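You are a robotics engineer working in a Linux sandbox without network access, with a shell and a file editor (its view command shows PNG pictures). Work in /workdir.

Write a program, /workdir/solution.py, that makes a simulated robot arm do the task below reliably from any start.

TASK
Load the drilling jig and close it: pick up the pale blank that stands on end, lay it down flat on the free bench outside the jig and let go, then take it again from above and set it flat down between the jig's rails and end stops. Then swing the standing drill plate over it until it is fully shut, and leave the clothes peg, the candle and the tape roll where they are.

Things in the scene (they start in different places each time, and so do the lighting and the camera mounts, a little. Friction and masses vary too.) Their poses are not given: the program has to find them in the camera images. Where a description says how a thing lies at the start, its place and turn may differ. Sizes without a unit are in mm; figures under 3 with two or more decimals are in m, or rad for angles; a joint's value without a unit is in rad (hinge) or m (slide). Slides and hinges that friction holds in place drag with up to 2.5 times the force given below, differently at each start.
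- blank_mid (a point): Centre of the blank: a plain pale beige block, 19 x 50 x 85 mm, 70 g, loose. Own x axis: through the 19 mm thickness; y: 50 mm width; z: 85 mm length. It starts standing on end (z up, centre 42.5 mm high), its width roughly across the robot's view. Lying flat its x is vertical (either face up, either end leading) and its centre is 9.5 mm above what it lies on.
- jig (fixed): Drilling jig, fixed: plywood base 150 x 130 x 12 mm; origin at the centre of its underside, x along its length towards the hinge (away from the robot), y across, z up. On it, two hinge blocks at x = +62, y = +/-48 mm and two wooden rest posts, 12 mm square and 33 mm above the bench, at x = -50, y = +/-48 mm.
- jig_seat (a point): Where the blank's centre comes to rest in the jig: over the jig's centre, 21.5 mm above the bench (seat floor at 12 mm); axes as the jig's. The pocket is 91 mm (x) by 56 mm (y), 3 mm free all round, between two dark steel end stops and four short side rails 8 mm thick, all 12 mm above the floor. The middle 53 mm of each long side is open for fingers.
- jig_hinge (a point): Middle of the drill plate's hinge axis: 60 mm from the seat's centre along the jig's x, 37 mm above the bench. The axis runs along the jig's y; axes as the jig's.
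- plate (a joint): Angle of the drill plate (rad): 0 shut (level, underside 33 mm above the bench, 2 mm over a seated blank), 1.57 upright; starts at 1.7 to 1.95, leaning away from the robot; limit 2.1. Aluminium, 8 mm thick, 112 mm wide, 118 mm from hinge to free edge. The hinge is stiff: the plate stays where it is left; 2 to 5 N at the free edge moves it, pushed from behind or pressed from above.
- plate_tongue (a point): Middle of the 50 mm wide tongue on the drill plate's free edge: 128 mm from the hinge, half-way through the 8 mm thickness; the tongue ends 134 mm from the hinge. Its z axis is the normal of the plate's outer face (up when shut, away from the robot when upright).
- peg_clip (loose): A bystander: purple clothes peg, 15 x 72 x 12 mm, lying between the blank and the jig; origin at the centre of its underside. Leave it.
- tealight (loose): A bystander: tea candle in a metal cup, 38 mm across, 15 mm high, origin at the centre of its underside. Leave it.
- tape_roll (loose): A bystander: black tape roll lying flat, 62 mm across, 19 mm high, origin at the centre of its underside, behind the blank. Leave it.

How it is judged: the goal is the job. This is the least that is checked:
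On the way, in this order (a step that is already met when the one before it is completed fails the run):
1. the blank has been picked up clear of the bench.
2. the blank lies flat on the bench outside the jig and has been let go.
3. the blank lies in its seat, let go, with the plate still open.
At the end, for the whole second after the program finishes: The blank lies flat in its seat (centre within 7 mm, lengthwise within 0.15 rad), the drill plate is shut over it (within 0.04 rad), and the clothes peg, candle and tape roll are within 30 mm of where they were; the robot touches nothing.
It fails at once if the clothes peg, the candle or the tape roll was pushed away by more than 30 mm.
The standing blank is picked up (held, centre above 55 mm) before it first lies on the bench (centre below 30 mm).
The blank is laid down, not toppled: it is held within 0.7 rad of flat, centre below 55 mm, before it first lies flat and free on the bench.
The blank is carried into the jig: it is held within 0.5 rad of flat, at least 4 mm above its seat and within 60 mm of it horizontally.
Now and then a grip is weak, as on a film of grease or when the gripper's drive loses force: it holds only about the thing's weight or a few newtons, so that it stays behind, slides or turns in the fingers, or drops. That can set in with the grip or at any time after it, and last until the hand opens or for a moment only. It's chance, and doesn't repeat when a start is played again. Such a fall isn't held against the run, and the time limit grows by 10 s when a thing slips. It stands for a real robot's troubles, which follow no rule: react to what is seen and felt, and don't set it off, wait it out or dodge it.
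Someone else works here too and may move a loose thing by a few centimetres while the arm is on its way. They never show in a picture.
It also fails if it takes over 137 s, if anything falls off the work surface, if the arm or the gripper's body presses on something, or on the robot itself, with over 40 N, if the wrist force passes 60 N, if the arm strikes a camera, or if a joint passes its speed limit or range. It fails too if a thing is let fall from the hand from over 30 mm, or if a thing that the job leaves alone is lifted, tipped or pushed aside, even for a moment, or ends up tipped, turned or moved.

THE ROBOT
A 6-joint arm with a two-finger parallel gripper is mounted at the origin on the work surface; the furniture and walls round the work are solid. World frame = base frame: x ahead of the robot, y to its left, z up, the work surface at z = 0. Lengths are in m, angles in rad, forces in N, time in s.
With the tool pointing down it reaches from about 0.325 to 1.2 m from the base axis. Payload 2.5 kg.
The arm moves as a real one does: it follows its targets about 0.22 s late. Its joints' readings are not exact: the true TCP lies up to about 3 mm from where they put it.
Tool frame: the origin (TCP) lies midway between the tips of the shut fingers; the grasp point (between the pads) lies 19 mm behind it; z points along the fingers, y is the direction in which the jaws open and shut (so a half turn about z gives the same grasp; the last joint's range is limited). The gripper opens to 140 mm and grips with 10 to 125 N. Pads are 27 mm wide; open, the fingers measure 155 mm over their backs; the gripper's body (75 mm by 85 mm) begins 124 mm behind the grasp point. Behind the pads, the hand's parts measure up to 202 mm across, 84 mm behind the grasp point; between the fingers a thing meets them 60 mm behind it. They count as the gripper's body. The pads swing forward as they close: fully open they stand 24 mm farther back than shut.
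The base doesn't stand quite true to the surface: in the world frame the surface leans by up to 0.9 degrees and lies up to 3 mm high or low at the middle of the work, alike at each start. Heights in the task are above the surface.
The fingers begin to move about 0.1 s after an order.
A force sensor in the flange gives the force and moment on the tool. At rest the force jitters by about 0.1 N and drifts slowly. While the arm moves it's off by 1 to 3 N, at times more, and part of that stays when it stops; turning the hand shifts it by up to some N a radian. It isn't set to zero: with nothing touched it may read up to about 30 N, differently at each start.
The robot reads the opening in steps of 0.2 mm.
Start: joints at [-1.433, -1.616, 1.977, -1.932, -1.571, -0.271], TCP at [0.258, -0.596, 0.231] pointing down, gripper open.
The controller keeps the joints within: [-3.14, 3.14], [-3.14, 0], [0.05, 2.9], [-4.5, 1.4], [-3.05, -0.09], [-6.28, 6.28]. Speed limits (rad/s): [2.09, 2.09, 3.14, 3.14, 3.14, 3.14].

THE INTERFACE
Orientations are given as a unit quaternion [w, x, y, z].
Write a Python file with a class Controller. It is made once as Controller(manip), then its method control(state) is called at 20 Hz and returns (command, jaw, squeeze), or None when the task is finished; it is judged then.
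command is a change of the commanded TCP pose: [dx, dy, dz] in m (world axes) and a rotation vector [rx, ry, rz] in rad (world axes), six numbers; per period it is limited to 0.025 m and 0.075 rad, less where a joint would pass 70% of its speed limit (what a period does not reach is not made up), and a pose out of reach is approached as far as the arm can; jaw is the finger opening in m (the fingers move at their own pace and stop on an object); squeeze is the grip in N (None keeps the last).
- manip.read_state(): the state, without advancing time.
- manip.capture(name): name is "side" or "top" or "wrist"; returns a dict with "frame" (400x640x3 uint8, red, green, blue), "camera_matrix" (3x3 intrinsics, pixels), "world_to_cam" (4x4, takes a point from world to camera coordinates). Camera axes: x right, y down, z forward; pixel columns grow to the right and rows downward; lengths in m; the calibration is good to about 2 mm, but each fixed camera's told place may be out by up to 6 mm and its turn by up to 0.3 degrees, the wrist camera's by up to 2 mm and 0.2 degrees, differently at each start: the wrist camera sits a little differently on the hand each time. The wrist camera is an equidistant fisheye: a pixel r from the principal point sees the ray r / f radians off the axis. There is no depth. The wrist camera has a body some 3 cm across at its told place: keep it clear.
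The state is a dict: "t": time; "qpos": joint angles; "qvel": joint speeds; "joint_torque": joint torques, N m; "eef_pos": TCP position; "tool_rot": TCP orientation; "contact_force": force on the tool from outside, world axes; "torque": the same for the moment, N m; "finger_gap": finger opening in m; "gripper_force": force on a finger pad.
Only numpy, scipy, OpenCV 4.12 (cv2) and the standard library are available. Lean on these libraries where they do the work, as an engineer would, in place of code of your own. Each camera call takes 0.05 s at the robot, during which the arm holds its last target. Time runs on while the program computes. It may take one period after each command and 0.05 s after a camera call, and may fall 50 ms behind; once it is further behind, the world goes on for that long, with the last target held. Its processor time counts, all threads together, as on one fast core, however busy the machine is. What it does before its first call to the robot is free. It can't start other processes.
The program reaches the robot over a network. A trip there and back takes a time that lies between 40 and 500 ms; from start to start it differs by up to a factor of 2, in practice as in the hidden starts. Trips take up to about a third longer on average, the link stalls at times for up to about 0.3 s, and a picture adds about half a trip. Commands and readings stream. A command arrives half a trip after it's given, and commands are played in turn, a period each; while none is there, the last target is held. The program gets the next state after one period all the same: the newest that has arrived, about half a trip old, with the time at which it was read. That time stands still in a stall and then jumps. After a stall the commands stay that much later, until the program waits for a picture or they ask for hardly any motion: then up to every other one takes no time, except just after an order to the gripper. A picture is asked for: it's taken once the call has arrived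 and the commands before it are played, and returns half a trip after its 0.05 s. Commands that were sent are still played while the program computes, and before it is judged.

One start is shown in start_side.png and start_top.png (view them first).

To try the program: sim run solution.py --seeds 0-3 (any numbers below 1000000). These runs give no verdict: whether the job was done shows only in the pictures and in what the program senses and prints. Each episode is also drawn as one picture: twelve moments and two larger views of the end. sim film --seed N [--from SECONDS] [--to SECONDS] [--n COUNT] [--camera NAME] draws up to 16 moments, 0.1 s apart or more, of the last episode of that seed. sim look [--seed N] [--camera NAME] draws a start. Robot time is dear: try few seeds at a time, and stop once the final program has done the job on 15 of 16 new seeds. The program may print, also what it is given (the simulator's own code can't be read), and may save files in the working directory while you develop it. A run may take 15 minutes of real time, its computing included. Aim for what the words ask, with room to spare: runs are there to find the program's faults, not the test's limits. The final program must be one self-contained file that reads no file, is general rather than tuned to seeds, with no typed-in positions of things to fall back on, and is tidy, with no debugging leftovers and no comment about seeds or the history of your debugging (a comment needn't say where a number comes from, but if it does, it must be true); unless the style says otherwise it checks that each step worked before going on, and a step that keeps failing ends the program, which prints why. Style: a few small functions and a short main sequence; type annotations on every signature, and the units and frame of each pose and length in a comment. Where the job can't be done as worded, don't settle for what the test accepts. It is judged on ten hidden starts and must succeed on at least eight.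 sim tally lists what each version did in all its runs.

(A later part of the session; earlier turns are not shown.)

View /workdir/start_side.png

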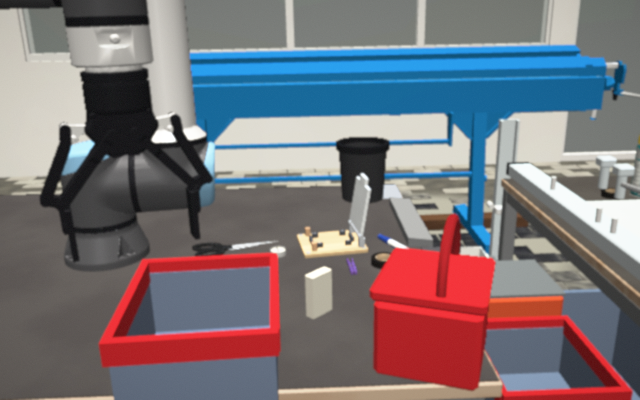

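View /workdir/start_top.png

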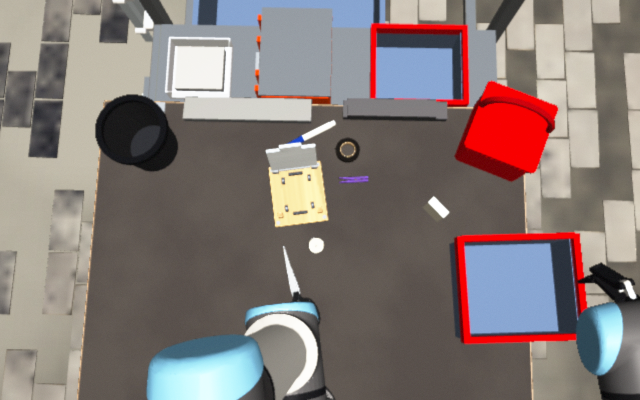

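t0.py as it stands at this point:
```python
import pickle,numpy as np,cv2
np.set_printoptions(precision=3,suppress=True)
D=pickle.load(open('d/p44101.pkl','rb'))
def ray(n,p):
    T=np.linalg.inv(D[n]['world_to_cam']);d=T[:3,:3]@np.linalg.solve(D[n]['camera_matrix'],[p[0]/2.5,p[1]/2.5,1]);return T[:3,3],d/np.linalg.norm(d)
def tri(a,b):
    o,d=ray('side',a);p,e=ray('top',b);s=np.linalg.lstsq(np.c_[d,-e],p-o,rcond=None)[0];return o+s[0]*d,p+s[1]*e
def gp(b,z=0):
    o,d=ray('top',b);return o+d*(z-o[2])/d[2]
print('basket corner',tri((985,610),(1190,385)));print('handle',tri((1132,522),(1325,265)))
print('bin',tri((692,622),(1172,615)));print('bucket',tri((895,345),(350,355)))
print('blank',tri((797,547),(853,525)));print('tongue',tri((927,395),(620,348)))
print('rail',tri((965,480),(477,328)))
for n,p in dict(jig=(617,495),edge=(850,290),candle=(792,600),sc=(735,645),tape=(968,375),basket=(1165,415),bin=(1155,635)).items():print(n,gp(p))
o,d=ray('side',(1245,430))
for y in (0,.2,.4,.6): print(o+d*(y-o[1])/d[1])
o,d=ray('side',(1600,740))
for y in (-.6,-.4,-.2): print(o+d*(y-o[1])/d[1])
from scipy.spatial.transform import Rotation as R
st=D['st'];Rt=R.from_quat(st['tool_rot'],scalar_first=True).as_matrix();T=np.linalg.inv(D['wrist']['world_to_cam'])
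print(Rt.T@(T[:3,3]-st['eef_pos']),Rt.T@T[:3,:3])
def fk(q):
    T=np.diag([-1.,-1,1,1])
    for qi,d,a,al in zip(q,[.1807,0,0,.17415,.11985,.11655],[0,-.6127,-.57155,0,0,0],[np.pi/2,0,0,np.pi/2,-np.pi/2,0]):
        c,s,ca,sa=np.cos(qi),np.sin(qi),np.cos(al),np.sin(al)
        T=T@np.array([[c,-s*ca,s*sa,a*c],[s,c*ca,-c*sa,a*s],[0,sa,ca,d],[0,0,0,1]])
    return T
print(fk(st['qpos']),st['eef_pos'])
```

```bash
cd /workdir; cat > solution.py <<'E'
"""Load the drilling jig with the blank and shut its drill plate.

The top camera gives a rough map. Poses that matter come from fitting box models to the edges in
wrist pictures, and everything is set down by touch.

Units: m, rad, N, s. A Pose is a 4x4 matrix, in the world frame unless its comment names another.
A Stance is [x, y, z, heading, lean]: the TCP in the world frame, with the jaw axis level. At
heading 0 the wrist camera is on the robot's side of the hand. Lean turns the hand about the jaw
axis: 0 points down, and a positive lean points the fingers forward along the heading.
"""
from collections.abc import Generator
from dataclasses import dataclass, replace
from itertools import product
from typing import Any

import cv2
import numpy as np
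from scipy.optimize import least_squares
from scipy.spatial import cKDTree
from scipy.spatial.transform import Rotation

Array = Pose = Stance = np.ndarray
Steps = Generator[Array, None, Any]  # yields one TCP command per period

# Models: rows of [centre, half size] of boxes, m, in the thing's own frame.
BLANK = np.array([[0, 0, 0, 0.0095, 0.025, 0.0425]])
JIG = np.array([[0, 0, 0.006, 0.075, 0.065, 0.006]]
               + [[x, 0, 0.018, 0.004, 0.018, 0.006] for x in (-0.0495, 0.0495)]
               + [[x, y, 0.018, 0.008, 0.004, 0.006] for x in (-0.0345, 0.0345) for y in (-0.032, 0.032)]
               + [[-0.05, y, 0.0225, 0.006, 0.006, 0.0105] for y in (-0.048, 0.048)])
PLATE = np.array([[-0.059, 0, 0, 0.059, 0.056, 0.004], [-0.126, 0, 0, 0.008, 0.025, 0.004]])  # origin: hinge
PLATE_ROOM = np.array([[0.09, 0, 0.095, 0.036, 0.056, 0.08]])  # jig frame: wherever the open plate may stand
HALF = BLANK[0, 3:]  # m, half the blank's thickness, width and length
SEAT = np.array([0, 0, 0.0215])  # m, jig frame
HINGE = np.array([0.06, 0, 0.037])  # m, jig frame
TONGUE_END = 0.134  # m from the hinge
# The blank's turn (rotation vector) and centre height (m) when on end, on its side and flat.
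RESTS = (((0, 0, 0), HALF[2]), ((np.pi / 2, 0, 0), HALF[1]), ((0, np.pi / 2, 0), HALF[0]))

# How far a fit may stray from its guess: x, y, z (m) and turns about them (rad).
ON_BENCH = np.array([0.02, 0.02, 0.004, 0.005, 0.005, 0.3])  # world axes
ASKEW = np.array([0.02, 0.02, 0.01, 0.2, 0.2, 0.3])  # world axes
IN_HAND = np.array([0.02, 0.002, 0.005, 0.01, 0.1, 0.02])  # tool axes
HINGED = np.array([0.0005, 0.0005, 0.0005, 0.002, 0.2, 0.002])  # hinge axes
GOOD_FIT = 0.75  # share of a model's edges that the picture must confirm

PERIOD = 0.05  # s
SPEED, TURN_SPEED, TOUCH_SPEED = 0.3, 1.3, 0.003  # m/s, rad/s, m/s
SQUEEZE = 25.0  # N
PAD_HALF = 0.0135  # m, half a pad's width
TIP_CLEAR = 0.005  # m, fingertips above whatever the flat blank lies on
CARRY_Z, SURVEY_Z = 0.065, 0.2  # m, TCP heights: over the small things, and over the open plate
LOW, TALL = 0.02, 0.2  # m, heights allowed for small and for bulky things on the map
TRIES = 4


class Setback(Exception):
    """A step did not work and may be tried again."""


# ---------------------------------------------------------------- geometry

def make_pose(position: Any, rotvec: Any = (0, 0, 0)) -> Pose:
    """Pose(s) from position(s) (m) and rotation vector(s) (rad), broadcast together."""
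    turn = Rotation.from_rotvec(rotvec).as_matrix()
    pose = np.zeros(np.broadcast_shapes(np.shape(position)[:-1], turn.shape[:-2]) + (4, 4))
    pose[..., :3, :3], pose[..., :3, 3], pose[..., 3, 3] = turn, position, 1
    return pose


def tool_pose(stance: Stance) -> Pose:
    """The tool frame(s) of one stance or of rows of them."""
    return (make_pose(stance[..., :3], stance[..., 3, None] * [0, 0, 1])
            @ make_pose((0, 0, 0), (np.pi - stance[..., 4, None]) * [0, 1, 0]))


def transform(pose: Pose, points: Array) -> Array:
    """Rows of points (m) taken from the frame of the pose(s) to its parent frame."""
    return points @ np.swapaxes(pose[..., :3, :3], -1, -2) + pose[..., None, :3, 3]


def local(pose: Pose, point: Array) -> Array:
    """A world point (m) in the frame of the pose."""
    return (point - pose[:3, 3]) @ pose[:3, :3]


def wrap(angle: Any, span: float = 2 * np.pi) -> Any:
    """The angle (rad) brought within half a span of zero."""
    return (angle + span / 2) % span - span / 2


def bearing(direction: Array) -> float:
    """Angle (rad) of a world direction about the vertical."""
    return float(np.arctan2(direction[1], direction[0]))


def box_points(boxes: Array, pitch: float = 1.0) -> Array:
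    """Points (m) that fill the boxes about a pitch (m) apart; by default only their corners."""
    return np.array([box[:3] + point for box in boxes for point in product(
        *(np.linspace(-half, half, int(2 * half / pitch) + 2) for half in box[3:]))])


def lowest(blank: Pose) -> float:
    """Height (m) of the blank's lowest corner."""
    return float(blank[2, 3] - np.abs(blank[2, :3]) @ HALF)


def is_flat(blank: Pose) -> bool:
    """Whether the blank's thickness is nearer to vertical than to level."""
    return bool(abs(blank[2, 0]) > 0.7)


def difference(a: Pose, b: Pose) -> tuple[float, float]:
    """Shift (m) and turn (rad) between two poses of the blank, its symmetries aside."""
    agreement = np.abs(np.sum(a[:3, :3] * b[:3, :3], axis=0)).min()
    return float(np.linalg.norm(a[:3, 3] - b[:3, 3])), float(np.arccos(min(agreement, 1.0)))


def pad_setback(gap: float) -> float:
    """How far (m) the fingertips stand behind the TCP at this opening (m)."""
    return 0.024 * (gap / 0.14) ** 2.4


# ---------------------------------------------------------------- vision

@dataclass
class View:
    """A picture with its calibration."""
    image: Array  # smoothed RGB, float
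    hidden: Array  # 1 where the black hand covers the scene
    matrix: Array  # intrinsics, pixels
    camera: Pose  # the camera in the frame in which things are sought
    fisheye: bool

    def project(self, points: Array) -> Array:
        """Pixels of points (m)."""
        rays = (points - self.camera[:3, 3]) @ self.camera[:3, :3]
        side = np.hypot(rays[..., :1], rays[..., 1:2]) + 1e-9
        scale = np.arctan2(side, rays[..., 2:]) / side if self.fisheye else 1 / rays[..., 2:]
        return rays[..., :2] * scale * np.diag(self.matrix)[:2] + self.matrix[:2, 2]

    def plan_view(self, layer: Array, cells: Array, z: float) -> Array:
        """An image layer resampled at a grid of world xy cells (m) on the level z (m)."""
        return sample(layer, self.project(np.dstack([cells, np.full(cells.shape[:2], z)])))

    def behind(self, boxes: Array, pose: Pose) -> "View":
        """This view with a model at a pose marked as covering the scene."""
        hull = cv2.convexHull(self.project(transform(pose, box_points(boxes))).round().astype(np.int32))
        cover = cv2.dilate(cv2.fillConvexPoly(np.zeros_like(self.hidden), hull, 1), np.ones((5, 5)))
        return replace(self, hidden=np.maximum(self.hidden, cover))


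def make_view(shot: dict, fisheye: bool) -> View:
    """Prepare a captured picture."""
    image = cv2.GaussianBlur(shot["frame"].astype(np.float32), (0, 0), 0.7)
    value = image.max(axis=2)
    black = (value < 0.5 * np.median(value[:150])).astype(np.float32) * fisheye
    hidden = cv2.dilate(cv2.morphologyEx(black, cv2.MORPH_OPEN, np.ones((7, 7))), np.ones((7, 7)))
    return View(image, hidden, shot["camera_matrix"], np.linalg.inv(shot["world_to_cam"]), fisheye)


def sample(layer: Array, pixels: Array, outside: float = 0.0) -> Array:
    """Interpolate an image layer at a 2-D array of pixels."""
    return cv2.remap(layer, pixels.astype(np.float32), None, cv2.INTER_LINEAR, borderValue=outside)


def grid(centre: Any, reach: float, pitch: float) -> Array:
    """A square grid of xy cells (m) that extends a reach (m) from its centre (m)."""
    steps = np.arange(-reach, reach, pitch)
    return np.dstack(np.meshgrid(centre[0] + steps, centre[1] + steps))


def paleness(view: View) -> Array:
    """Per pixel, 0 to 1: much brighter than the bench, and of little colour."""
    least, most = view.image.min(axis=2), view.image.max(axis=2)
    bench = np.median(least[100:300, 160:480])
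    return np.clip((least - bench) / (0.5 * (255 - bench)), 0, 1) * (least > 0.76 * most)


def edge_points(boxes: Array, eyes: Array, count: int) -> tuple[Array, Array, Array]:
    """Points (m) on the boxes' edges, their directions, and which face each eye (m, model frame)."""
    points, directions, facing = [], [], []
    for box, axis, first, second in product(boxes, range(3), (-1, 1), (-1, 1)):
        along, side = np.eye(3)[axis], np.roll([0, first, second], axis)
        middle = box[:3] + side * box[3:]
        spread = np.linspace(-1, 1, 3 + int(count * box[3 + axis] / boxes[:, 3:].max()))[1:-1]
        points.append(middle + np.outer(spread * box[3 + axis], along))
        directions.append(np.tile(along, (len(spread), 1)))
        facing.append(np.tile(((eyes - middle) * side > 0).any(axis=-1)[..., None], len(spread)))
    return np.vstack(points), np.vstack(directions), np.concatenate(facing, axis=-1)


def match_edges(view: View, boxes: Array, pose: Pose, reach: int) -> tuple[Array, Array, Array, Array]:
    """Seek each visible edge point within a reach (pixels) across its edge.

    Returns the points (m, model frame), their pixels, the normals and the offsets along them
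    (pixels; infinite where there is no edge).
    """
    points, directions, facing = edge_points(boxes, local(pose, view.camera[:3, 3]), 24)
    pixels = view.project(transform(pose, points))
    normals = (view.project(transform(pose, points + 1e-4 * directions)) - pixels) @ [[0, 1], [-1, 0]]
    normals /= np.linalg.norm(normals, axis=1, keepdims=True) + 1e-12
    steps = np.arange(-reach - 1, reach + 1.1, 0.5)
    probes = pixels[:, None] + steps[:, None] * normals[:, None]
    slope = np.linalg.norm(np.gradient(sample(view.image, probes), 0.5, axis=1), axis=2)
    slope[sample(view.hidden, probes, 1.0) > 0] = np.nan
    before, here, after = slope[:, :-2], slope[:, 1:-1], slope[:, 2:]
    peaks = (here > before) & (here >= after) & (here > 4)
    merit = np.where(peaks, np.minimum(here, 40) * np.exp(-(steps[1:-1] / reach) ** 2), 0)
    best = np.arange(len(points)), merit.argmax(axis=1)
    bend = np.minimum((before - 2 * here + after)[best], -1e-6)
    offsets = np.where(peaks[best], steps[1:-1][best[1]] + 0.25 * (before - after)[best] / bend, np.inf)
    keep = facing & np.isfinite(slope[:, len(steps) // 2])
    return points[keep], pixels[keep], normals[keep], offsets[keep]


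def fit_model(view: View, boxes: Array, guess: Pose, freedom: Array,
              reaches: tuple[int, ...] = (8, 5, 3, 2)) -> tuple[Pose, float]:
    """Fit a model to the picture's edges; returns its pose and the share of edges confirmed."""
    def posed(change: Array) -> Pose:
        pose = guess.copy()
        pose[:3, :3] = cv2.Rodrigues(change[3:] * freedom[3:])[0] @ guess[:3, :3]
        pose[:3, 3] += change[:3] * freedom[:3]
        return pose

    def misfit(change: Array, points: Array, normals: Array, goals: Array, scale: float) -> Array:
        error = np.sum(view.project(transform(posed(change), points)) * normals, axis=1) - goals
        return np.r_[np.sign(error) * scale * np.sqrt(np.log1p((error / scale) ** 2)), change]

    change = np.zeros(6)
    for reach in reaches:
        points, pixels, normals, offsets = match_edges(view, boxes, posed(change), reach)
        found = np.isfinite(offsets)
        goals = np.sum(pixels * normals, axis=1) + offsets
        change = least_squares(misfit, change, method="lm", ftol=1e-3,
                               args=(points[found], normals[found], goals[found], reach / 3)).x
    offsets = match_edges(view, boxes, posed(change), 2)[3]
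    return posed(change), float(np.sum(np.abs(offsets) < 1) / max(len(offsets), 50))


def blank_merit(view: View, pale: Array, poses: Pose) -> Array:
    """For each pose, 0 to 1: how pale the uncovered part of the blank's inside would look."""
    pixels = view.project(transform(poses, 0.6 * box_points(BLANK, 0.04)))
    seen = 1 - sample(view.hidden, pixels, 1.0)
    return (sample(pale, pixels) * seen).sum(axis=1) / np.maximum(seen.sum(axis=1), 10)


def search_blank(view: View, poses: Pose, freedom: Array) -> tuple[Pose, float]:
    """The best fit of the blank, and its quality, started from the likeliest of many poses."""
    pale = paleness(view)
    merit = np.concatenate([blank_merit(view, pale, part) for part in np.array_split(poses, len(poses) // 20000 + 1)])
    order = np.argsort(-merit)[:8000]
    poses, merit = poses[order], merit[order]
    edges = cv2.Canny(view.image.astype(np.uint8), 20, 40)
    distance = np.minimum(cv2.distanceTransform(255 - edges, cv2.DIST_L2, 3), 6)
    distance[view.hidden > 0] = 3
    eyes = np.einsum("ni,nij->nj", view.camera[:3, 3] - poses[:, :3, 3], poses[:, :3, :3])
    points, _, facing = edge_points(BLANK, eyes, 6)
    cost = (sample(distance, view.project(transform(poses, points)), 6) * facing).sum(axis=1) / facing.sum(axis=1)
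    fits = [fit_model(view, BLANK, poses[i], freedom, (6, 3, 2)) for i in np.argsort(cost - 2 * merit)[:8]]
    return max(fits, key=lambda fit: fit[1] + 0.3 * blank_merit(view, pale, fit[0][None])[0])


def resting_poses(view: View, near: Array, reach: float, floor: float) -> Pose:
    """Poses in which the blank could rest on a floor (height, m) within a reach (m) of a point (m)."""
    cells, pale = grid(near, reach, 0.004), paleness(view)
    turns = make_pose((0, 0, 0), np.arange(0, np.pi, np.pi / 20)[:, None] * [0, 0, 1])
    poses = []
    for rotvec, height in RESTS:
        spots = cells[view.plan_view(pale, cells, floor + 2 * height) > 0.7]
        centres = make_pose(np.c_[spots, np.full(len(spots), floor + height)])
        poses.append((centres[:, None] @ turns @ make_pose((0, 0, 0), rotvec)).reshape(-1, 4, 4))
    return np.concatenate(poses)


def rough_jig(top: View, cells: Array) -> Pose:
    """The jig's pose from its plywood base in the top picture."""
    red, green, blue = np.moveaxis(top.plan_view(top.image, cells, 0.012), 2, 0)
    wood = ((green - blue > 30) & (red >= green - 10) & (green > 140)).astype(np.uint8)
    _, labels, stats, _ = cv2.connectedComponentsWithStats(cv2.morphologyEx(wood, cv2.MORPH_OPEN, np.ones((3, 3))))
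    if len(stats) < 2:
        raise Setback("the top camera shows no jig")
    points = cells[labels == 1 + stats[1:, cv2.CC_STAT_AREA].argmax()]
    centre, _, degrees = cv2.minAreaRect(points.astype(np.float32))
    jig = make_pose((*centre, 0), (0, 0, wrap(np.radians(degrees), np.pi / 2)))
    jig[:3, 3] += jig[:3, 0] * (((points - centre) @ jig[:2, 0]).min() + JIG[0, 3])  # the plate hides the far edge
    return fit_model(top, JIG, jig, ON_BENCH * [1, 1, 0.1, 0.1, 0.1, 1], (3, 2))[0]


def rough_blank(top: View, cells: Array) -> Array:
    """Centre (m, world) of the pale patch in the top picture that is most like the blank's end."""
    bright = (top.plan_view(paleness(top), cells, 2 * HALF[2]) > 0.95).astype(np.uint8)
    count, labels = cv2.connectedComponents(bright)
    patches = [cv2.minAreaRect(cells[labels == i].astype(np.float32)) for i in range(1, count)]
    if not patches:
        raise Setback("the top camera shows no blank")
    centre = min(patches, key=lambda patch: np.abs(np.sort(patch[1]) - 2 * HALF[:2]) @ [0.5, 1])[0]
    return np.array([*centre, HALF[2]])


def map_clutter(top: View, cells: Array, jig: Pose, blank: Array) -> Array:
    """Points (m, world) that fill all that is not bare bench, bar the jig and the blank (centre, m)."""
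    edges = cv2.dilate(cv2.Canny(top.image.astype(np.uint8), 20, 40), np.ones((3, 3)))
    _, labels, stats, _ = cv2.connectedComponentsWithStats(255 - edges, connectivity=4)
    bench = labels == 1 + stats[1:, cv2.CC_STAT_AREA].argmax()
    known = top.behind(JIG, jig).behind(PLATE_ROOM, jig).behind(np.array([[0, 0, 0, 0.022, 0.025, HALF[2]]]), make_pose(blank))
    taken = (top.plan_view(np.maximum(cv2.dilate(bench.astype(np.float32), np.ones((3, 3))), known.hidden), cells, 0) < 0.5)
    pitch = cells[0, 1, 0] - cells[0, 0, 0]
    disc = cv2.getStructuringElement(cv2.MORPH_ELLIPSE, (int(0.09 / pitch) | 1,) * 2)
    bulky = taken & (cv2.dilate(cv2.morphologyEx(taken.astype(np.uint8), cv2.MORPH_OPEN, disc), np.ones((15, 15))) > 0)
    layers = [(cells[::2, ::2][(taken & ~bulky)[::2, ::2]], z) for z in (LOW / 3, LOW)]
    layers += [(cells[::6, ::6][bulky[::6, ::6]], z) for z in np.linspace(0, TALL, 9)]
    return np.vstack([np.c_[spots, np.full(len(spots), z)] for spots, z in layers])


# ---------------------------------------------------------------- planning

@dataclass
class Scene:
    """What is known of the bench, in the world frame."""
    jig: Pose
    blank: Pose  # where it was last seen or felt
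    clutter: cKDTree  # points (m) in everything but the jig and the blank
    laid: bool = False  # the blank has been laid flat on the bench and let go

    def distance(self, points: Array) -> Array:
        """From each point (m) to the nearest obstacle (m)."""
        inside = (points - self.jig[:3, 3]) @ self.jig[:3, :3]
        gaps = [np.linalg.norm(np.maximum(np.abs(inside - box[:3]) - box[3:], 0), axis=-1)
                for box in (*JIG, *PLATE_ROOM)]
        return np.min([self.clutter.query(points, distance_upper_bound=0.12)[0], *gaps], axis=0)

    def crowding(self, points: Array, radii: Any, margins: Any) -> Array:
        """Cost of rows of spheres (m): 0 with their margins (m) free, 1 for each that just touches."""
        return np.sum(np.maximum(1 - (self.distance(points) - radii) / margins, 0) ** 2, axis=-1)

    def on_jig(self, point: Array) -> bool:
        """Whether a blank centred at this point (m) may overlap the jig's base."""
        return bool(np.all(np.abs(local(self.jig, point)[:2]) < JIG[0, 3:5] + HALF[2]))


def stance_cost(scene: Scene, stances: Stance, gap: float) -> Array:
    """Cost of rows of stances at a finger opening (m): nearness to things and to the arm's limits."""
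    tip, side = -pad_setback(gap), gap / 2 + 0.004
    spheres = np.array(  # x, y, z, radius, margin: m, tool frame
        [[x, s * side, tip - 0.004, 0.004, 0.004] for x in (-0.01, 0, 0.01) for s in (-1, 1)]
        + [[0, s * y, z, radius, 0.02] for s in (-1, 1)
           for y, z, radius in ((side + 0.008, tip - 0.06, 0.018), (0.04 + gap / 4, -0.1, 0.026))]
        + [[0, 0, z, 0.05, 0.03] for z in (-0.16, -0.22, -0.29)]
        + [[0.068, -0.012, -0.223, 0.02, 0.03], [0, 0, -0.36, 0.065, 0.03]])
    tools = tool_pose(stances)
    centres = transform(tools, spheres[:, :3])
    wrist = centres[:, -1]  # from here the arm runs 0.12 m along joint 5's axis and 0.174 m along joint 4's
    base = np.arctan2(wrist[:, 1], wrist[:, 0]) - np.arcsin(0.174 / np.maximum(np.hypot(*wrist[:, :2].T), 0.174))
    axis4 = np.c_[-np.sin(base), np.cos(base), np.zeros(len(base))]
    axis5 = np.cross(axis4, tools[:, :3, 2])
    sine5 = np.linalg.norm(axis5, axis=1)
    joint4 = wrist + 0.12 * axis5 / sine5[:, None]
    forearm = joint4 - 0.174 * axis4
    stretch = np.linalg.norm(forearm - [0, 0, 0.181], axis=1)
    return (scene.crowding(centres, spheres[:, 3], spheres[:, 4])
            + scene.crowding(np.stack([joint4, forearm], axis=1), 0.07, 0.03)
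            + 100 * ((stretch < 0.26) | (sine5 < 0.68)))


def jaw_axis(blank: Pose) -> int:
    """Which of the blank's own axes is gripped across: its width, unless that stands upright."""
    return 2 if abs(blank[2, 1]) > 0.7 else 1


def grip_options(blank: Pose) -> tuple[Stance, Array]:
    """Stances that grip the blank, and a cost for each.

    A flat blank is taken from above. An upright one is taken with a lean, so that a quarter turn
    about the jaw axis lays it flat with the pads just clear of the bench.
    """
    axis = jaw_axis(blank)
    setback = pad_setback(2 * HALF[axis])
    options = []
    for heading in bearing(blank[:3, axis]) + np.array([-0.5, 0.5]) * np.pi:
        if is_flat(blank):
            ahead = np.array([np.cos(heading), np.sin(heading), 0])
            for shift, rise in product((0, -0.01, 0.01, -0.02, 0.02), (0, 0.004, 0.008)):
                tcp = blank[:3, 3] + shift * ahead + [0, 0, TIP_CLEAR + rise - setback - HALF[0]]
                options.append([*tcp, heading, 0, 15 * abs(shift) + 150 * rise])
            continue
        for sign, lean in product((-1, 1), np.radians([45, 40, 35, 30, 25])):
            laid = tool_pose(np.array([-sign * 0.01, 0, TIP_CLEAR + PAD_HALF * np.cos(lean) - HALF[0],
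                                       0, sign * (lean - np.pi / 2)]))
            centre = local(laid, np.zeros(3)) - [0, 0, setback]
            turn = tool_pose(np.array([0, 0, 0, heading, sign * lean]))[:3, :3]
            options.append([*(blank[:3, 3] - turn @ centre), heading, sign * lean, 2 * (np.pi / 4 - lean) ** 2])
    return np.array(options)[:, :5], np.array(options)[:, 5]


def backed_off(stance: Stance, distance: float) -> Stance:
    """The stance(s) moved back along the fingers by a distance (m)."""
    moved = stance.copy()
    moved[..., :3] -= distance * tool_pose(stance)[..., :3, 2]
    return moved


def plan_grip(scene: Scene, now: Stance, gap: float) -> Stance:
    """The roomiest grip on the blank at a finger opening (m), with little turning from now on."""
    stances, cost = grip_options(scene.blank)
    cost += stance_cost(scene, stances, gap) + stance_cost(scene, backed_off(stances, 0.04), gap)
    cost += 0.03 * np.abs(wrap(stances[:, 3] - now[3]))
    if is_flat(scene.blank):
        cost += 0.04 * np.abs(wrap(stances[:, 3] - bearing(scene.jig[:3, 0])))
    if cost.min() >= 100:
        raise Setback("the blank is out of the arm's reach")
    return stances[cost.argmin()]


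def flat_lean(held: Pose) -> float:
    """The lean (rad) at which a blank held at this pose (tool frame) is level."""
    return float(wrap(np.arctan2(held[0, 0], held[2, 0]), np.pi))


def plan_spot(scene: Scene, now: Stance, lean: float) -> Stance:
    """A stance at carrying height over free bench, where the hand has room at this lean (rad)."""
    spots = grid((now[:2] + scene.jig[:2, 3]) / 2, 0.35, 0.02).reshape(-1, 2)
    spots = np.c_[spots, np.full(len(spots), LOW)][np.linalg.norm(spots, axis=1) > 0.38]
    cost = 4 * scene.crowding(spots[:, None], HALF[2], 0.06)
    for end in (now[:3], scene.jig[:3, 3]):  # short ways that pass over nothing
        way = np.linspace(spots, [*end[:2], LOW], 12, axis=1)
        near = np.maximum(1 - scene.clutter.query(way, distance_upper_bound=0.05)[0] / 0.05, 0)
        cost += 0.3 * near.max(axis=1) + 0.5 * np.linalg.norm(spots[:, :2] - end[:2], axis=1)
    best = np.argsort(cost)[:70]
    turns = np.linspace(-np.pi, np.pi, 24, endpoint=False)
    stances = np.array([[*spots[i, :2], 0.012, now[3] + turn, lean] for i in best for turn in turns])
    cost = np.repeat(cost[best], len(turns)) + 0.04 * np.abs(stances[:, 3] - now[3])
    cost += 0.04 * np.abs(wrap(stances[:, 3] - bearing(scene.jig[:3, 0])))
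    cost += stance_cost(scene, stances, 0.07) + stance_cost(scene, stances * [1, 1, 1, 1, 0], 0.08)
    return np.r_[stances[cost.argmin(), :2], CARRY_Z, stances[cost.argmin(), 3:]]


def route(jig: Pose, start: Array, end: Array) -> list[Array]:
    """Waypoints (m, world) of a level way between two points (m) that keeps in front of the open plate."""
    ends = np.array([local(jig, start), local(jig, end)])
    if start[2] > SURVEY_Z - 0.01 or np.all(ends[:, 1] > 0.16) or np.all(ends[:, 1] < -0.16):
        return [end]
    return [*transform(jig, np.minimum(ends, [-0.03, np.inf, np.inf])[ends[:, 0] > -0.025]), end]


# ---------------------------------------------------------------- the arm

class Arm:
    """Motions and senses. Methods that take time are generators of TCP commands."""

    def __init__(self, manip: Any, state: dict) -> None:
        self.manip, self.state = manip, state
        self.stance = self.measured()  # as commanded
        self.jaw = 0.14  # m, as commanded
        self.span = 0.0  # m, width of what is held; 0 with an empty hand

    def measured(self) -> Stance:
        """The stance that the joints report, its heading unwrapped by the last joint's angle."""
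        turn = Rotation.from_quat(self.state["tool_rot"], scalar_first=True).as_matrix()
        wound = self.state["qpos"][0] - self.state["qpos"][5] + np.pi
        heading = wound + wrap(bearing(turn[:, 1]) - np.pi / 2 - wound)
        return np.r_[self.state["eef_pos"], heading, np.arctan2(-turn[2, 0], -turn[2, 2])]

    def step(self, stance: Stance) -> Steps:
        """Command a stance for one period, and watch that what is held stays there."""
        turn = tool_pose(stance)[:3, :3] @ tool_pose(self.stance)[:3, :3].T
        command = np.r_[stance[:3] - self.stance[:3], Rotation.from_matrix(turn).as_rotvec()]
        self.stance = stance
        yield command
        if self.span and self.state["finger_gap"] < self.span - 0.008:
            self.span = 0.0
            raise Setback("the blank slipped out of the fingers")

    def wait(self, seconds: float) -> Steps:
        """Hold still."""
        for _ in range(round(seconds / PERIOD)):
            yield from self.step(self.stance)

    def settle(self) -> Steps:
        """Wait until the arm has arrived; if it comes to rest elsewhere, carry on from there."""
        for _ in range(50):
            if np.all(np.abs(self.measured() - self.stance) < [3e-4, 3e-4, 3e-4, 3e-3, 3e-3]):
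                return
            yield from self.step(self.stance)
        self.stance = self.measured()

    def move(self, goal: Stance, speed: float = SPEED, guarded: bool = False) -> Steps:
        """Go straight to a stance at a top speed (m/s); if guarded, back off on meeting anything."""
        start, force = self.stance, self.state["contact_force"]
        way = goal - start
        way[3] = wrap(way[3])
        if not -2.2 < start[3] + way[3] < 7.0:  # the last joint's range
            way[3] -= np.sign(way[3]) * 2 * np.pi
        seconds = max(np.linalg.norm(way[:3]) / speed, np.linalg.norm(way[3:]) / TURN_SPEED)
        rates = np.convolve(np.ones(int(seconds / PERIOD) + 1), np.hanning(10)[1:-1])
        for share in np.r_[np.cumsum(rates) / rates.sum(), np.ones(6 * guarded)]:
            yield from self.step(start + share * way)
            if guarded and np.linalg.norm(self.state["contact_force"] - force) > 8:
                yield from self.retreat(self.measured() - 0.005 * way / np.linalg.norm(way))
                raise Setback("the hand met something on its way")

    def retreat(self, goal: Stance) -> Steps:
        """Take a press off at once by commanding a nearby stance."""
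        count = int(np.linalg.norm(goal[:3] - self.stance[:3]) / 0.01) + 1
        for stance in np.linspace(self.stance, np.r_[goal[:3], self.stance[3:]], count + 1)[1:]:
            yield from self.step(stance)

    def touch_down(self, depth: float, limit: float) -> Steps:
        """Creep down by at most a depth (m) until the upward force reads over a limit (N).

        Returns whether it did.
        """
        floor = self.stance[2] - depth
        for _ in range(int(depth / TOUCH_SPEED / PERIOD) + 20):
            if self.state["contact_force"][2] > limit:
                yield from self.retreat(self.measured() + [0, 0, 0.0003, 0, 0])
                return True
            yield from self.step(self.stance - [0, 0, min(TOUCH_SPEED * PERIOD, self.stance[2] - floor), 0, 0])
        return False

    def open(self, gap: float) -> Steps:
        """Bring the fingers to an opening (m)."""
        self.jaw, self.span = gap, 0.0
        for _ in range(50):
            if abs(self.state["finger_gap"] - gap) < 0.003:
                return
            yield from self.step(self.stance)

    def grip(self, span: float) -> Steps:
        """Close the fingers on a thing of a width (m)."""
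        self.jaw = 0.0
        for _ in range(50):
            yield from self.step(self.stance)
            if self.state["gripper_force"] > 0.7 * SQUEEZE and self.state["finger_gap"] < span + 0.002:
                break
        if abs(self.state["finger_gap"] - span) > 0.005:
            raise Setback(f"the fingers closed to {self.state['finger_gap']:.3f} m, not on the blank")
        self.span = span

    def look(self) -> Steps:
        """Returns a wrist view, taken at rest."""
        yield from self.wait(0.35)
        view = make_view(self.manip.capture("wrist"), fisheye=True)
        self.state = self.manip.read_state()
        yield from self.settle()
        return view


# ---------------------------------------------------------------- the job

def survey(arm: Arm) -> Scene:
    """Map the bench with the top camera."""
    top = make_view(arm.manip.capture("top"), fisheye=False)
    cells = grid((0.5, 0), 0.5, 0.0025)  # m, world: the arm's working range
    jig, blank = rough_jig(top, cells), rough_blank(top, cells)
    return Scene(jig, make_pose(blank), cKDTree(map_clutter(top, cells, jig, blank)))


def travel(arm: Arm, scene: Scene, goal: Stance) -> Steps:
    """Go to a stance: far moves are made with the hand upright, round or over the plate."""
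    if np.linalg.norm(goal[:2] - arm.stance[:2]) > 0.06 or abs(wrap(goal[3] - arm.stance[3])) > 0.5:
        z = max(arm.stance[2], goal[2])
        if abs(arm.stance[4]) > 0.1 or z > arm.stance[2] + 0.01:
            yield from arm.move(np.r_[arm.stance[:2], z, arm.stance[3], 0])
        for point in route(scene.jig, arm.stance[:3], np.r_[goal[:2], z]):
            yield from arm.move(np.r_[point, goal[3], 0])
    yield from arm.move(goal)


def see_blank(view: View, scene: Scene, reach: float) -> Pose | None:
    """The free blank's pose, where it was or within a reach (m) of there; None if it is not seen."""
    blank, quality = fit_model(view, BLANK, scene.blank, ASKEW if scene.on_jig(scene.blank[:3, 3]) else ON_BENCH)
    if quality > 0.85 and blank_merit(view, paleness(view), blank[None])[0] > 0.4:
        return blank
    near, fits = scene.blank[:3, 3], []
    for floor, freedom in [(0.0, ON_BENCH)] + [(scene.jig[2, 3] + 0.02, ASKEW)] * scene.on_jig(near):
        poses = resting_poses(view, near, reach if freedom is ON_BENCH else 0.08, floor)
        if len(poses):
            fits.append(search_blank(view, poses, freedom))
            if fits[-1][1] < 0.85:
                fits.append(fit_model(view, BLANK, fits[-1][0], ASKEW, (5, 3, 2)))
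    blank, quality = max(fits, key=lambda fit: fit[1], default=(None, 0))
    return blank if quality > GOOD_FIT else None


def find_blank(arm: Arm, scene: Scene) -> Steps:
    """Look for the blank from above where it was last known to be."""
    for offset in ((0, 0), (0.05, 0), (0, -0.1), (0, 0.1)):  # m, world
        spot = scene.blank[:2, 3] + offset
        spot *= max(1, 0.38 / np.linalg.norm(spot))
        heading = bearing(scene.jig[:3, 0]) if scene.on_jig(scene.blank[:3, 3]) else arm.stance[3]
        yield from travel(arm, scene, np.r_[spot, SURVEY_Z, heading, 0])
        blank = see_blank((yield from arm.look()), scene, 0.16)
        if blank is not None:
            scene.blank = blank
            return
    raise Setback("the blank is nowhere to be seen")


def see_held(arm: Arm, view: View, held: Pose) -> Pose:
    """The held blank's pose (tool frame), given where in the hand it was last."""
    view = replace(view, camera=np.linalg.inv(tool_pose(arm.stance)) @ view.camera)
    found, quality = fit_model(view, BLANK, held, IN_HAND, (4, 3, 2))
    if quality < 0.85:
        shifts = np.insert(grid((0, 0), 0.052, 0.004).reshape(-1, 2), 1, held[1, 3], axis=1)
        turns = make_pose((0, 0, 0), np.arange(0, np.pi, np.pi / 24)[:, None] * [0, 1, 0])
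        poses = make_pose(shifts)[:, None] @ turns @ make_pose(-held[:3, 3]) @ held
        found, quality = max((found, quality), search_blank(view, poses.reshape(-1, 4, 4), IN_HAND),
                             key=lambda fit: fit[1])
    return found if quality > 0.6 else held


def see_jig(view: View, scene: Scene) -> None:
    """Refine the jig's pose, with the blank covering part of it."""
    view = view.behind(BLANK, scene.blank)
    outline = fit_model(view, JIG[:1], scene.jig, ON_BENCH, (24, 16, 8, 4))[0]
    fits = [fit_model(view, JIG, guess, ON_BENCH, (4, 3, 2)) for guess in (scene.jig, outline)]
    jig, quality = max(fits, key=lambda fit: fit[1])
    if quality < 0.6:
        raise Setback("the jig is not seen clearly")
    scene.jig = jig


def reach_blank(arm: Arm, scene: Scene) -> Steps:
    """Put the open fingers round the blank, following it if it has been moved."""
    for _ in range(TRIES):
        flat, tight = is_flat(scene.blank), scene.on_jig(scene.blank[:3, 3])
        gap = 2 * HALF[jaw_axis(scene.blank)] + (0.016 if tight else 0.026 if flat else 0.04)
        standoff = 0.035 if flat else 0.075
        grip = plan_grip(scene, arm.stance, gap)
        arm.jaw = gap
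        yield from travel(arm, scene, backed_off(grip, standoff))
        for tolerance in (0.008, 0.004):  # m that the blank may be off, seen from the standoff and from the grip
            blank = see_blank((yield from arm.look()), scene, 0.08)
            if blank is None:
                raise Setback("the blank is not where it was")
            shift, turn = difference(blank, scene.blank)
            scene.blank = blank
            if shift > tolerance or turn > 0.15:
                yield from arm.move(backed_off(grip, standoff), 0.1)
                break
            if np.allclose(arm.stance[:3], grip[:3]):
                return
            grip = plan_grip(scene, arm.stance, gap)
            if abs(wrap(grip[3] - arm.stance[3])) > 0.3 or abs(grip[4] - arm.stance[4]) > 0.3:
                break
            yield from arm.move(backed_off(grip, standoff))
            yield from arm.move(grip, 0.01 if tight else 0.05, guarded=True)
    raise Setback("the blank could not be reached")


def pick_up(arm: Arm, scene: Scene) -> Steps:
    """Grip and lift the blank; returns its pose in the tool frame."""
    yield from reach_blank(arm, scene)
    grip = arm.stance
    yield from arm.grip(2 * HALF[jaw_axis(scene.blank)])
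    expected = np.linalg.inv(tool_pose(grip)) @ scene.blank
    yield from arm.move(np.r_[grip[:2], max(CARRY_Z, grip[2] + 0.03), grip[3:]], 0.1)
    held = see_held(arm, (yield from arm.look()), expected)
    shift, turn = difference(held, expected)
    if (shift > 0.006 or turn > 0.15) and not scene.on_jig(grip[:3]):
        yield from set_down(arm, scene, held, lowest(scene.blank))
        raise Setback("the blank moved in the fingers as it was lifted")
    return held


def lower(arm: Arm, held: Pose, floor: float, doubt: float) -> Steps:
    """Lower the held blank (tool frame) by touch onto a floor at a height (m) known within a doubt (m).

    Returns the height (m) at which it was stopped, or None if it met nothing.
    """
    pads = arm.stance[2] + pad_setback(arm.span) * np.cos(arm.stance[4]) - PAD_HALF * abs(np.sin(arm.stance[4]))
    drop = min(lowest(tool_pose(arm.stance) @ held), pads) - floor - doubt
    if drop > 0.001:
        yield from arm.move(arm.stance - [0, 0, drop, 0, 0], 0.04, guarded=True)
    yield from arm.settle()
    touched = yield from arm.touch_down(2 * doubt + TIP_CLEAR, arm.state["contact_force"][2] + 3)
    return lowest(tool_pose(arm.stance) @ held) if touched else None


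def let_go(arm: Arm, scene: Scene, held: Pose) -> Steps:
    """Release the blank (held: tool frame) where it rests, and draw the fingers back from it."""
    scene.blank = tool_pose(arm.stance) @ held
    yield from arm.open(arm.span + 0.016)
    yield from arm.move(backed_off(arm.stance, 0.035 if is_flat(scene.blank) else 0.075) + [0, 0, 0.01, 0, 0], 0.1)


def set_down(arm: Arm, scene: Scene, held: Pose, floor: float) -> Steps:
    """Set the held blank (tool frame) on the bench (height, m), on the face that is nearest to level."""
    for _ in range(3):
        if lowest(tool_pose(arm.stance) @ held) < floor + 0.008:
            break
        leans = flat_lean(held) + np.pi / 2 * np.arange(-1, 2)
        leans = leans[np.abs(leans) < max(abs(arm.stance[4]) + 0.15, 0.8)]
        change = min(leans - arm.stance[4], key=abs)
        yield from arm.move(arm.stance + [0, 0, 0, 0, change])
        if abs(change) < 0.06:
            break
        held = see_held(arm, (yield from arm.look()), held)
    if (yield from lower(arm, held, floor, 0.006)) is None:
        raise Setback("the bench was not felt under the blank")
    yield from let_go(arm, scene, held)


def lay_down(arm: Arm, scene: Scene, held: Pose) -> Steps:
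    """Lay the held blank (tool frame) flat on free bench and let go."""
    floor = 0.0 if scene.on_jig(scene.blank[:3, 3]) else float(np.clip(lowest(scene.blank), -0.005, 0.005))
    lean = flat_lean(held)
    yield from travel(arm, scene, plan_spot(scene, arm.stance, lean if abs(lean) < 1.2 else wrap(lean, np.pi / 2)))
    held = see_held(arm, (yield from arm.look()), held)
    yield from set_down(arm, scene, held, floor)
    if not is_flat(scene.blank):
        raise Setback("the blank turned in the fingers and was stood up again")
    scene.laid = True


def seat_blank(arm: Arm, scene: Scene, held: Pose) -> Steps:
    """Carry the held blank (tool frame) into the seat and let go."""
    yield from travel(arm, scene, np.r_[transform(scene.jig, np.array([[-0.03, 0, CARRY_Z]]))[0], bearing(scene.jig[:3, 0]), 0])
    for _ in range(TRIES):
        view = yield from arm.look()
        held = see_held(arm, view, held)
        scene.blank = tool_pose(arm.stance) @ held
        if not fits_seat(held):
            raise Setback("the blank has moved in the fingers")
        see_jig(view, scene)
        goal = np.r_[0, 0, 0, arm.stance[3] + wrap(bearing(scene.jig[:3, 0]) - bearing(scene.blank[:3, 2]), np.pi), 0]
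        goal[:3] = transform(scene.jig, SEAT[None] + [0, 0, 0.018])[0] - (tool_pose(goal) @ held)[:3, 3]
        aligned = np.all(np.abs(goal - arm.stance) < [0.0015, 0.0015, 0.003, 0.02, 0.02])
        yield from arm.move(np.r_[goal[:2], arm.stance[2], goal[3:]], 0.1)
        if aligned:
            break
        yield from arm.move(goal, 0.05)
    else:
        raise Setback("the blank would not line up with the seat")
    floor = scene.jig[2, 3] + SEAT[2] - HALF[0]
    yield from arm.move(arm.stance - [0, 0, 0.009, 0, 0], 0.01, guarded=True)
    stop = yield from lower(arm, held, floor, 0.003)
    if stop is None or stop > floor + 0.005:
        raise Setback("the blank did not reach the seat's floor")
    yield from let_go(arm, scene, held)
    blank = see_blank((yield from arm.look()), scene, 0.05)
    if blank is None:
        raise Setback("the blank is not seen in the jig")
    scene.blank = blank


def fits_seat(held: Pose) -> bool:
    """Whether a blank held like this (tool frame) is level, with the fingers between the rails."""
    return abs(flat_lean(held)) < 0.08 and abs(held[0, 3]) < 0.009 and abs(held[1, 1]) > 0.9


def is_seated(scene: Scene) -> bool:
    """Whether the blank, as last seen, lies on the floor of the pocket."""
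    shift, turn = difference(scene.blank, scene.jig @ make_pose(SEAT, RESTS[2][0]))
    return shift < 0.006 and turn < 0.11


def load_jig(arm: Arm, scene: Scene) -> Steps:
    """Lay the blank down, take it again and seat it; after a setback go on from how it then lies."""
    held, lost, setbacks = scene.blank, True, 0
    while True:
        try:
            if lost and not arm.span:
                yield from find_blank(arm, scene)
            if not arm.span:
                if scene.laid and is_seated(scene):
                    return
                held = yield from pick_up(arm, scene)
            elif lost:
                held = see_held(arm, (yield from arm.look()), held)
            lost = False
            yield from (seat_blank if scene.laid and fits_seat(held) else lay_down)(arm, scene, held)
        except Setback as why:
            print(f"{arm.state['t']:.1f} s: {why}")
            lost, setbacks = True, setbacks + 1
            if setbacks > TRIES:
                raise Setback("the blank could not be loaded") from why
            yield from recover(arm, scene)


def recover(arm: Arm, scene: Scene) -> Steps:
    """Get clear after a setback, keeping hold of the blank if it is still in the hand."""
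    if arm.span:
        yield from arm.move(np.r_[arm.stance[:2], CARRY_Z, arm.stance[3:]], 0.05)
        return
    if arm.jaw == 0:
        scene.blank[:2, 3] = arm.state["eef_pos"][:2]
    yield from arm.open(max(arm.jaw, arm.state["finger_gap"] + 0.016, 0.066))
    yield from arm.move(np.r_[arm.stance[:2], SURVEY_Z, arm.stance[3:]], 0.15)
    arm.jaw = 0.1


def see_plate(arm: Arm, scene: Scene) -> Steps:
    """Returns the plate's angle (rad), seen from above."""
    arm.jaw = 0.14
    yield from arm.move(np.r_[arm.stance[:2], SURVEY_Z, arm.stance[3:]])
    yield from arm.move(np.r_[transform(scene.jig, np.array([[0.02, 0, SURVEY_Z]]))[0], bearing(scene.jig[:3, 0]), 0])
    view = yield from arm.look()
    view = replace(view, camera=np.linalg.inv(scene.jig @ make_pose(HINGE)) @ view.camera)
    guesses = make_pose((0, 0, 0), np.arange(0, 2.11, 0.03)[:, None] * [0, 1, 0])
    support = [np.mean(np.isfinite(match_edges(view, PLATE, guess, 2)[3])) for guess in guesses]
    plate, quality = max((fit_model(view, PLATE, guesses[i], HINGED, (3, 2)) for i in np.argsort(support)[-3:]),
                         key=lambda fit: fit[1])
    if quality < 0.5:
        raise Setback("the plate is not seen clearly")
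    return float(np.arctan2(plate[0, 2], plate[0, 0]))


def pushing_stance(scene: Scene, angle: float, clear: float = 0.0) -> Stance:
    """The shut fingertips' near edge a clearance (m) off the plate's outer face, at a plate angle (rad)."""
    plate = make_pose(HINGE, (0, angle, 0))
    edge, end = transform(plate, np.array([[-0.114, 0, 0.004 + clear], [-TONGUE_END, 0, 0.004 + clear]]))
    point = [max(edge[0], end[0]) + PAD_HALF, 0, edge[2]]  # past upright the tongue's end meets the pads' side
    return np.r_[transform(scene.jig, np.array([point]))[0], bearing(scene.jig[:3, 0]), 0]


def swing_plate(arm: Arm, scene: Scene, angle: float) -> Steps:
    """Push the plate round from an angle (rad) and press it onto its posts."""
    arm.jaw = 0.0
    start = pushing_stance(scene, angle, 0.012)
    yield from arm.move(np.r_[start[:2], SURVEY_Z, start[3:]])
    yield from arm.open(0.0)
    yield from arm.settle()
    free = arm.state["contact_force"]
    yield from arm.move(start, 0.08, guarded=True)
    winding = [0, 0, 0, arm.stance[3] - start[3], 0]
    drag, goal = 0.0, angle + 0.012 / 0.114
    while goal > 0.05:
        goal -= PERIOD * min(0.5, 0.03 + 1.2 * (goal - 0.05), 0.12 + max(angle - goal, 0))
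        yield from arm.step(pushing_stance(scene, goal) + winding)
        force = np.linalg.norm(arm.state["contact_force"] - free)
        if force > 28:
            yield from arm.retreat(arm.measured() + [0.002, 0, 0.003, 0, 0])
            raise Setback("the plate is blocked")
        drag = max(0.98 * drag, arm.state["contact_force"][2] - free[2])
    if not (yield from arm.touch_down(0.012, free[2] + drag + 5)):
        raise Setback("the plate's posts were not felt")


def shut_plate(arm: Arm, scene: Scene) -> Steps:
    """Shut the plate, until a look confirms it."""
    for _ in range(TRIES):
        try:
            angle = yield from see_plate(arm, scene)
            if angle < 0.03:
                return
            yield from swing_plate(arm, scene, angle)
        except Setback as why:
            print(f"{arm.state['t']:.1f} s: {why}")
        yield from arm.move(backed_off(arm.stance, 0.015), 0.05)
    raise Setback("the plate could not be shut")


def run(arm: Arm) -> Steps:
    """The whole job."""
    try:
        scene = survey(arm)
        yield from load_jig(arm, scene)
        yield from shut_plate(arm, scene)
        print("Done: the blank is seated and the plate is shut.")
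    except Setback as why:
        print(f"Stopped: {why}.")


class Controller:
    """Plays the job one command per period."""

    def __init__(self, manip: Any) -> None:
        self.arm = Arm(manip, manip.read_state())
        self.job = run(self.arm)

    def control(self, state: dict) -> tuple[Array, float, float] | None:
        self.arm.state = state
        command = next(self.job, None)
        return None if command is None else (command, self.arm.jaw, SQUEEZE)
E
cat > viz.py <<'E'
import numpy as np,cv2,solution as S
def draw(img,view,boxes,pose,col=(0,0,255),k=1):
    p,_,f=S.edge_points(boxes,S.local(pose,view.camera[:3,3]),30)
    for u in view.project(S.transform(pose,p[f])): cv2.circle(img,tuple(((u+.5)*k-.5).round().astype(int)),1,col,-1)
def base(view,k=1): return cv2.resize(view.image[...,::-1].astype(np.uint8),None,fx=k,fy=k,interpolation=cv2.INTER_CUBIC)
E
cat > t1.py <<'E'
import pickle,time,numpy as np,cv2,solution as S,viz
np.set_printoptions(precision=4,suppress=True,linewidth=150)
P=pickle.load(open('d/p44101.pkl','rb'));D,log=pickle.load(open('d/x0.pkl','rb'))
class M:
    def capture(s,n):return P[n]
a=S.Arm(M(),P['st']);print(a.stance)
t=time.process_time();sc=S.survey(a);print(time.process_time()-t,sc.jig[:3,3],S.bearing(sc.jig[:3,0]),sc.blank[:3,3],sc.clutter.n)
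def rep(n,p,q=0):print(n,p[:3,3],S.Rotation.from_matrix(p[:3,:3]).as_euler('ZYX'),q,round(time.process_time()-t,2))
V={n:S.make_view(v,True) for n,v in D.items()}
for n in ('b_high','j_high','j_low','pre','at','grip'):
    t=time.process_time();b=S.see_blank(V[n],sc,.16)
    if b is not None: rep(n,b,S.fit_model(V[n],S.BLANK,b,S.ON_BENCH,(2,))[1]); sc.blank=b
    else: print(n,None)
a.state=D['grip']['st'];held=np.linalg.inv(S.tool_pose(a.measured()))@sc.blank;rep('exp',held)
for n in ('lift','up','flat'):
    a.state=D[n]['st'];a.stance=a.measured();t=time.process_time();held=S.see_held(a,V[n],held);rep(n,held,S.flat_lean(held))
sc.blank=S.tool_pose(a.stance)@held
for n in ('rel','pre2','at2'):
    t=time.process_time();b=S.see_blank(V[n],sc,.08);rep(n,b,S.fit_model(V[n],S.BLANK,b,S.ON_BENCH,(2,))[1]); sc.blank=b
j0=sc.jig
for n in ('j_high','j_low'):
    t=time.process_time();sc.jig=j0;S.see_jig(V[n],sc);rep(n,sc.jig,S.fit_model(V[n],S.JIG,sc.jig,S.ON_BENCH,(2,))[1])
im=viz.base(V['j_low'],3);viz.draw(im,V['j_low'],S.JIG,sc.jig,k=3);cv2.imwrite('m.png',im[350:1000,700:1400])
for n in ('lift2','over','over2'):
    a.state=D[n]['st'];a.stance=a.measured();t=time.process_time();held=S.see_held(a,V[n],held);rep(n,held,S.flat_lean(held))
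    sc.blank=S.tool_pose(a.stance)@held
    if n!='lift2': sc.jig=j0;S.see_jig(V[n],sc);rep(' jig',sc.jig,S.fit_model(V[n].behind(S.BLANK,sc.blank),S.JIG,sc.jig,S.ON_BENCH,(2,))[1])
E
OMP_NUM_THREADS=1 python3 t1.py
```

View /workdir/m.png

```text
[ 0.2584 -0.5964  0.2312  1.9796  0.    ]
0.13695883299999995 [ 0.5502  0.1661 -0.    ] -0.19458337607951542 [ 0.5065 -0.063   0.0425] 20397
b_high [ 0.503  -0.0632  0.0423] [ 0.4373 -0.0062 -0.003 ] 0.9065420560747663 0.04
j_high [ 0.5026 -0.0634  0.0407] [ 0.4434 -0.0068 -0.0076] 0.9565217391304348 0.03
j_low [ 0.5024 -0.0646  0.0396] [ 0.445  -0.0063 -0.0118] 0.9710144927536232 0.04
pre [ 0.5025 -0.0631  0.0417] [ 0.4426 -0.0005 -0.0113] 1.0 0.04
at [ 0.5021 -0.063   0.0411] [ 0.4479  0.0003 -0.0104] 1.0 0.03
grip [ 0.5022 -0.0644  0.0412] [ 0.4429  0.0013 -0.0098] 0.9850746268656716 0.03
exp [ 0.0112  0.0008 -0.003 ] [3.1138 0.6091 3.1159] 0 0.03
lift [ 0.0108  0.0006 -0.0036] [3.1132 0.6183 3.1132] 0.9523040298846914 0.01
up [ 0.0107  0.0007 -0.0029] [3.1142 0.6218 3.1139] 0.9488269510596132 0.01
flat [ 0.0105  0.0009 -0.0021] [3.1181 0.6262 3.1184] 0.9444167561271062 0.01
rel [ 0.4499 -0.2011  0.0084] [-0.343   1.5657 -0.3301] 0.8598130841121495 0.24
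pre2 [ 0.4479 -0.2009  0.0047] [-2.7456  1.4798  0.4054] 0.897196261682243 0.21
at2 [ 0.4482 -0.2008  0.0067] [0.01   1.5701 0.0229] 0.9813084112149533 0.2
j_high [ 0.5462  0.166  -0.0045] [-0.1964 -0.0018  0.0018] 0.8586956521739131 0.07
j_low [ 0.5462  0.1659 -0.0034] [-0.1972 -0.0138  0.0002] 0.8545454545454545 0.07
lift2 [-0.0015  0.0012 -0.0086] [ 0.9888 -1.5506 -0.9845] 0.011099628611834111 0.22
over [-0.0016  0.0009 -0.0086] [ 1.1272 -1.5529 -1.1226] 0.0076872706767170396 0.01
 jig [ 0.5458  0.1661 -0.0051] [-0.1972 -0.0051  0.0006] 0.8666666666666667 0.08
over2 [-0.0014  0.0007 -0.0122] [ 2.2696 -1.5497 -2.2557] -0.013578249160038247 0.01
 jig [ 0.5457  0.1661 -0.0048] [-0.1972 -0.006   0.    ] 0.8571428571428571 0.08
```

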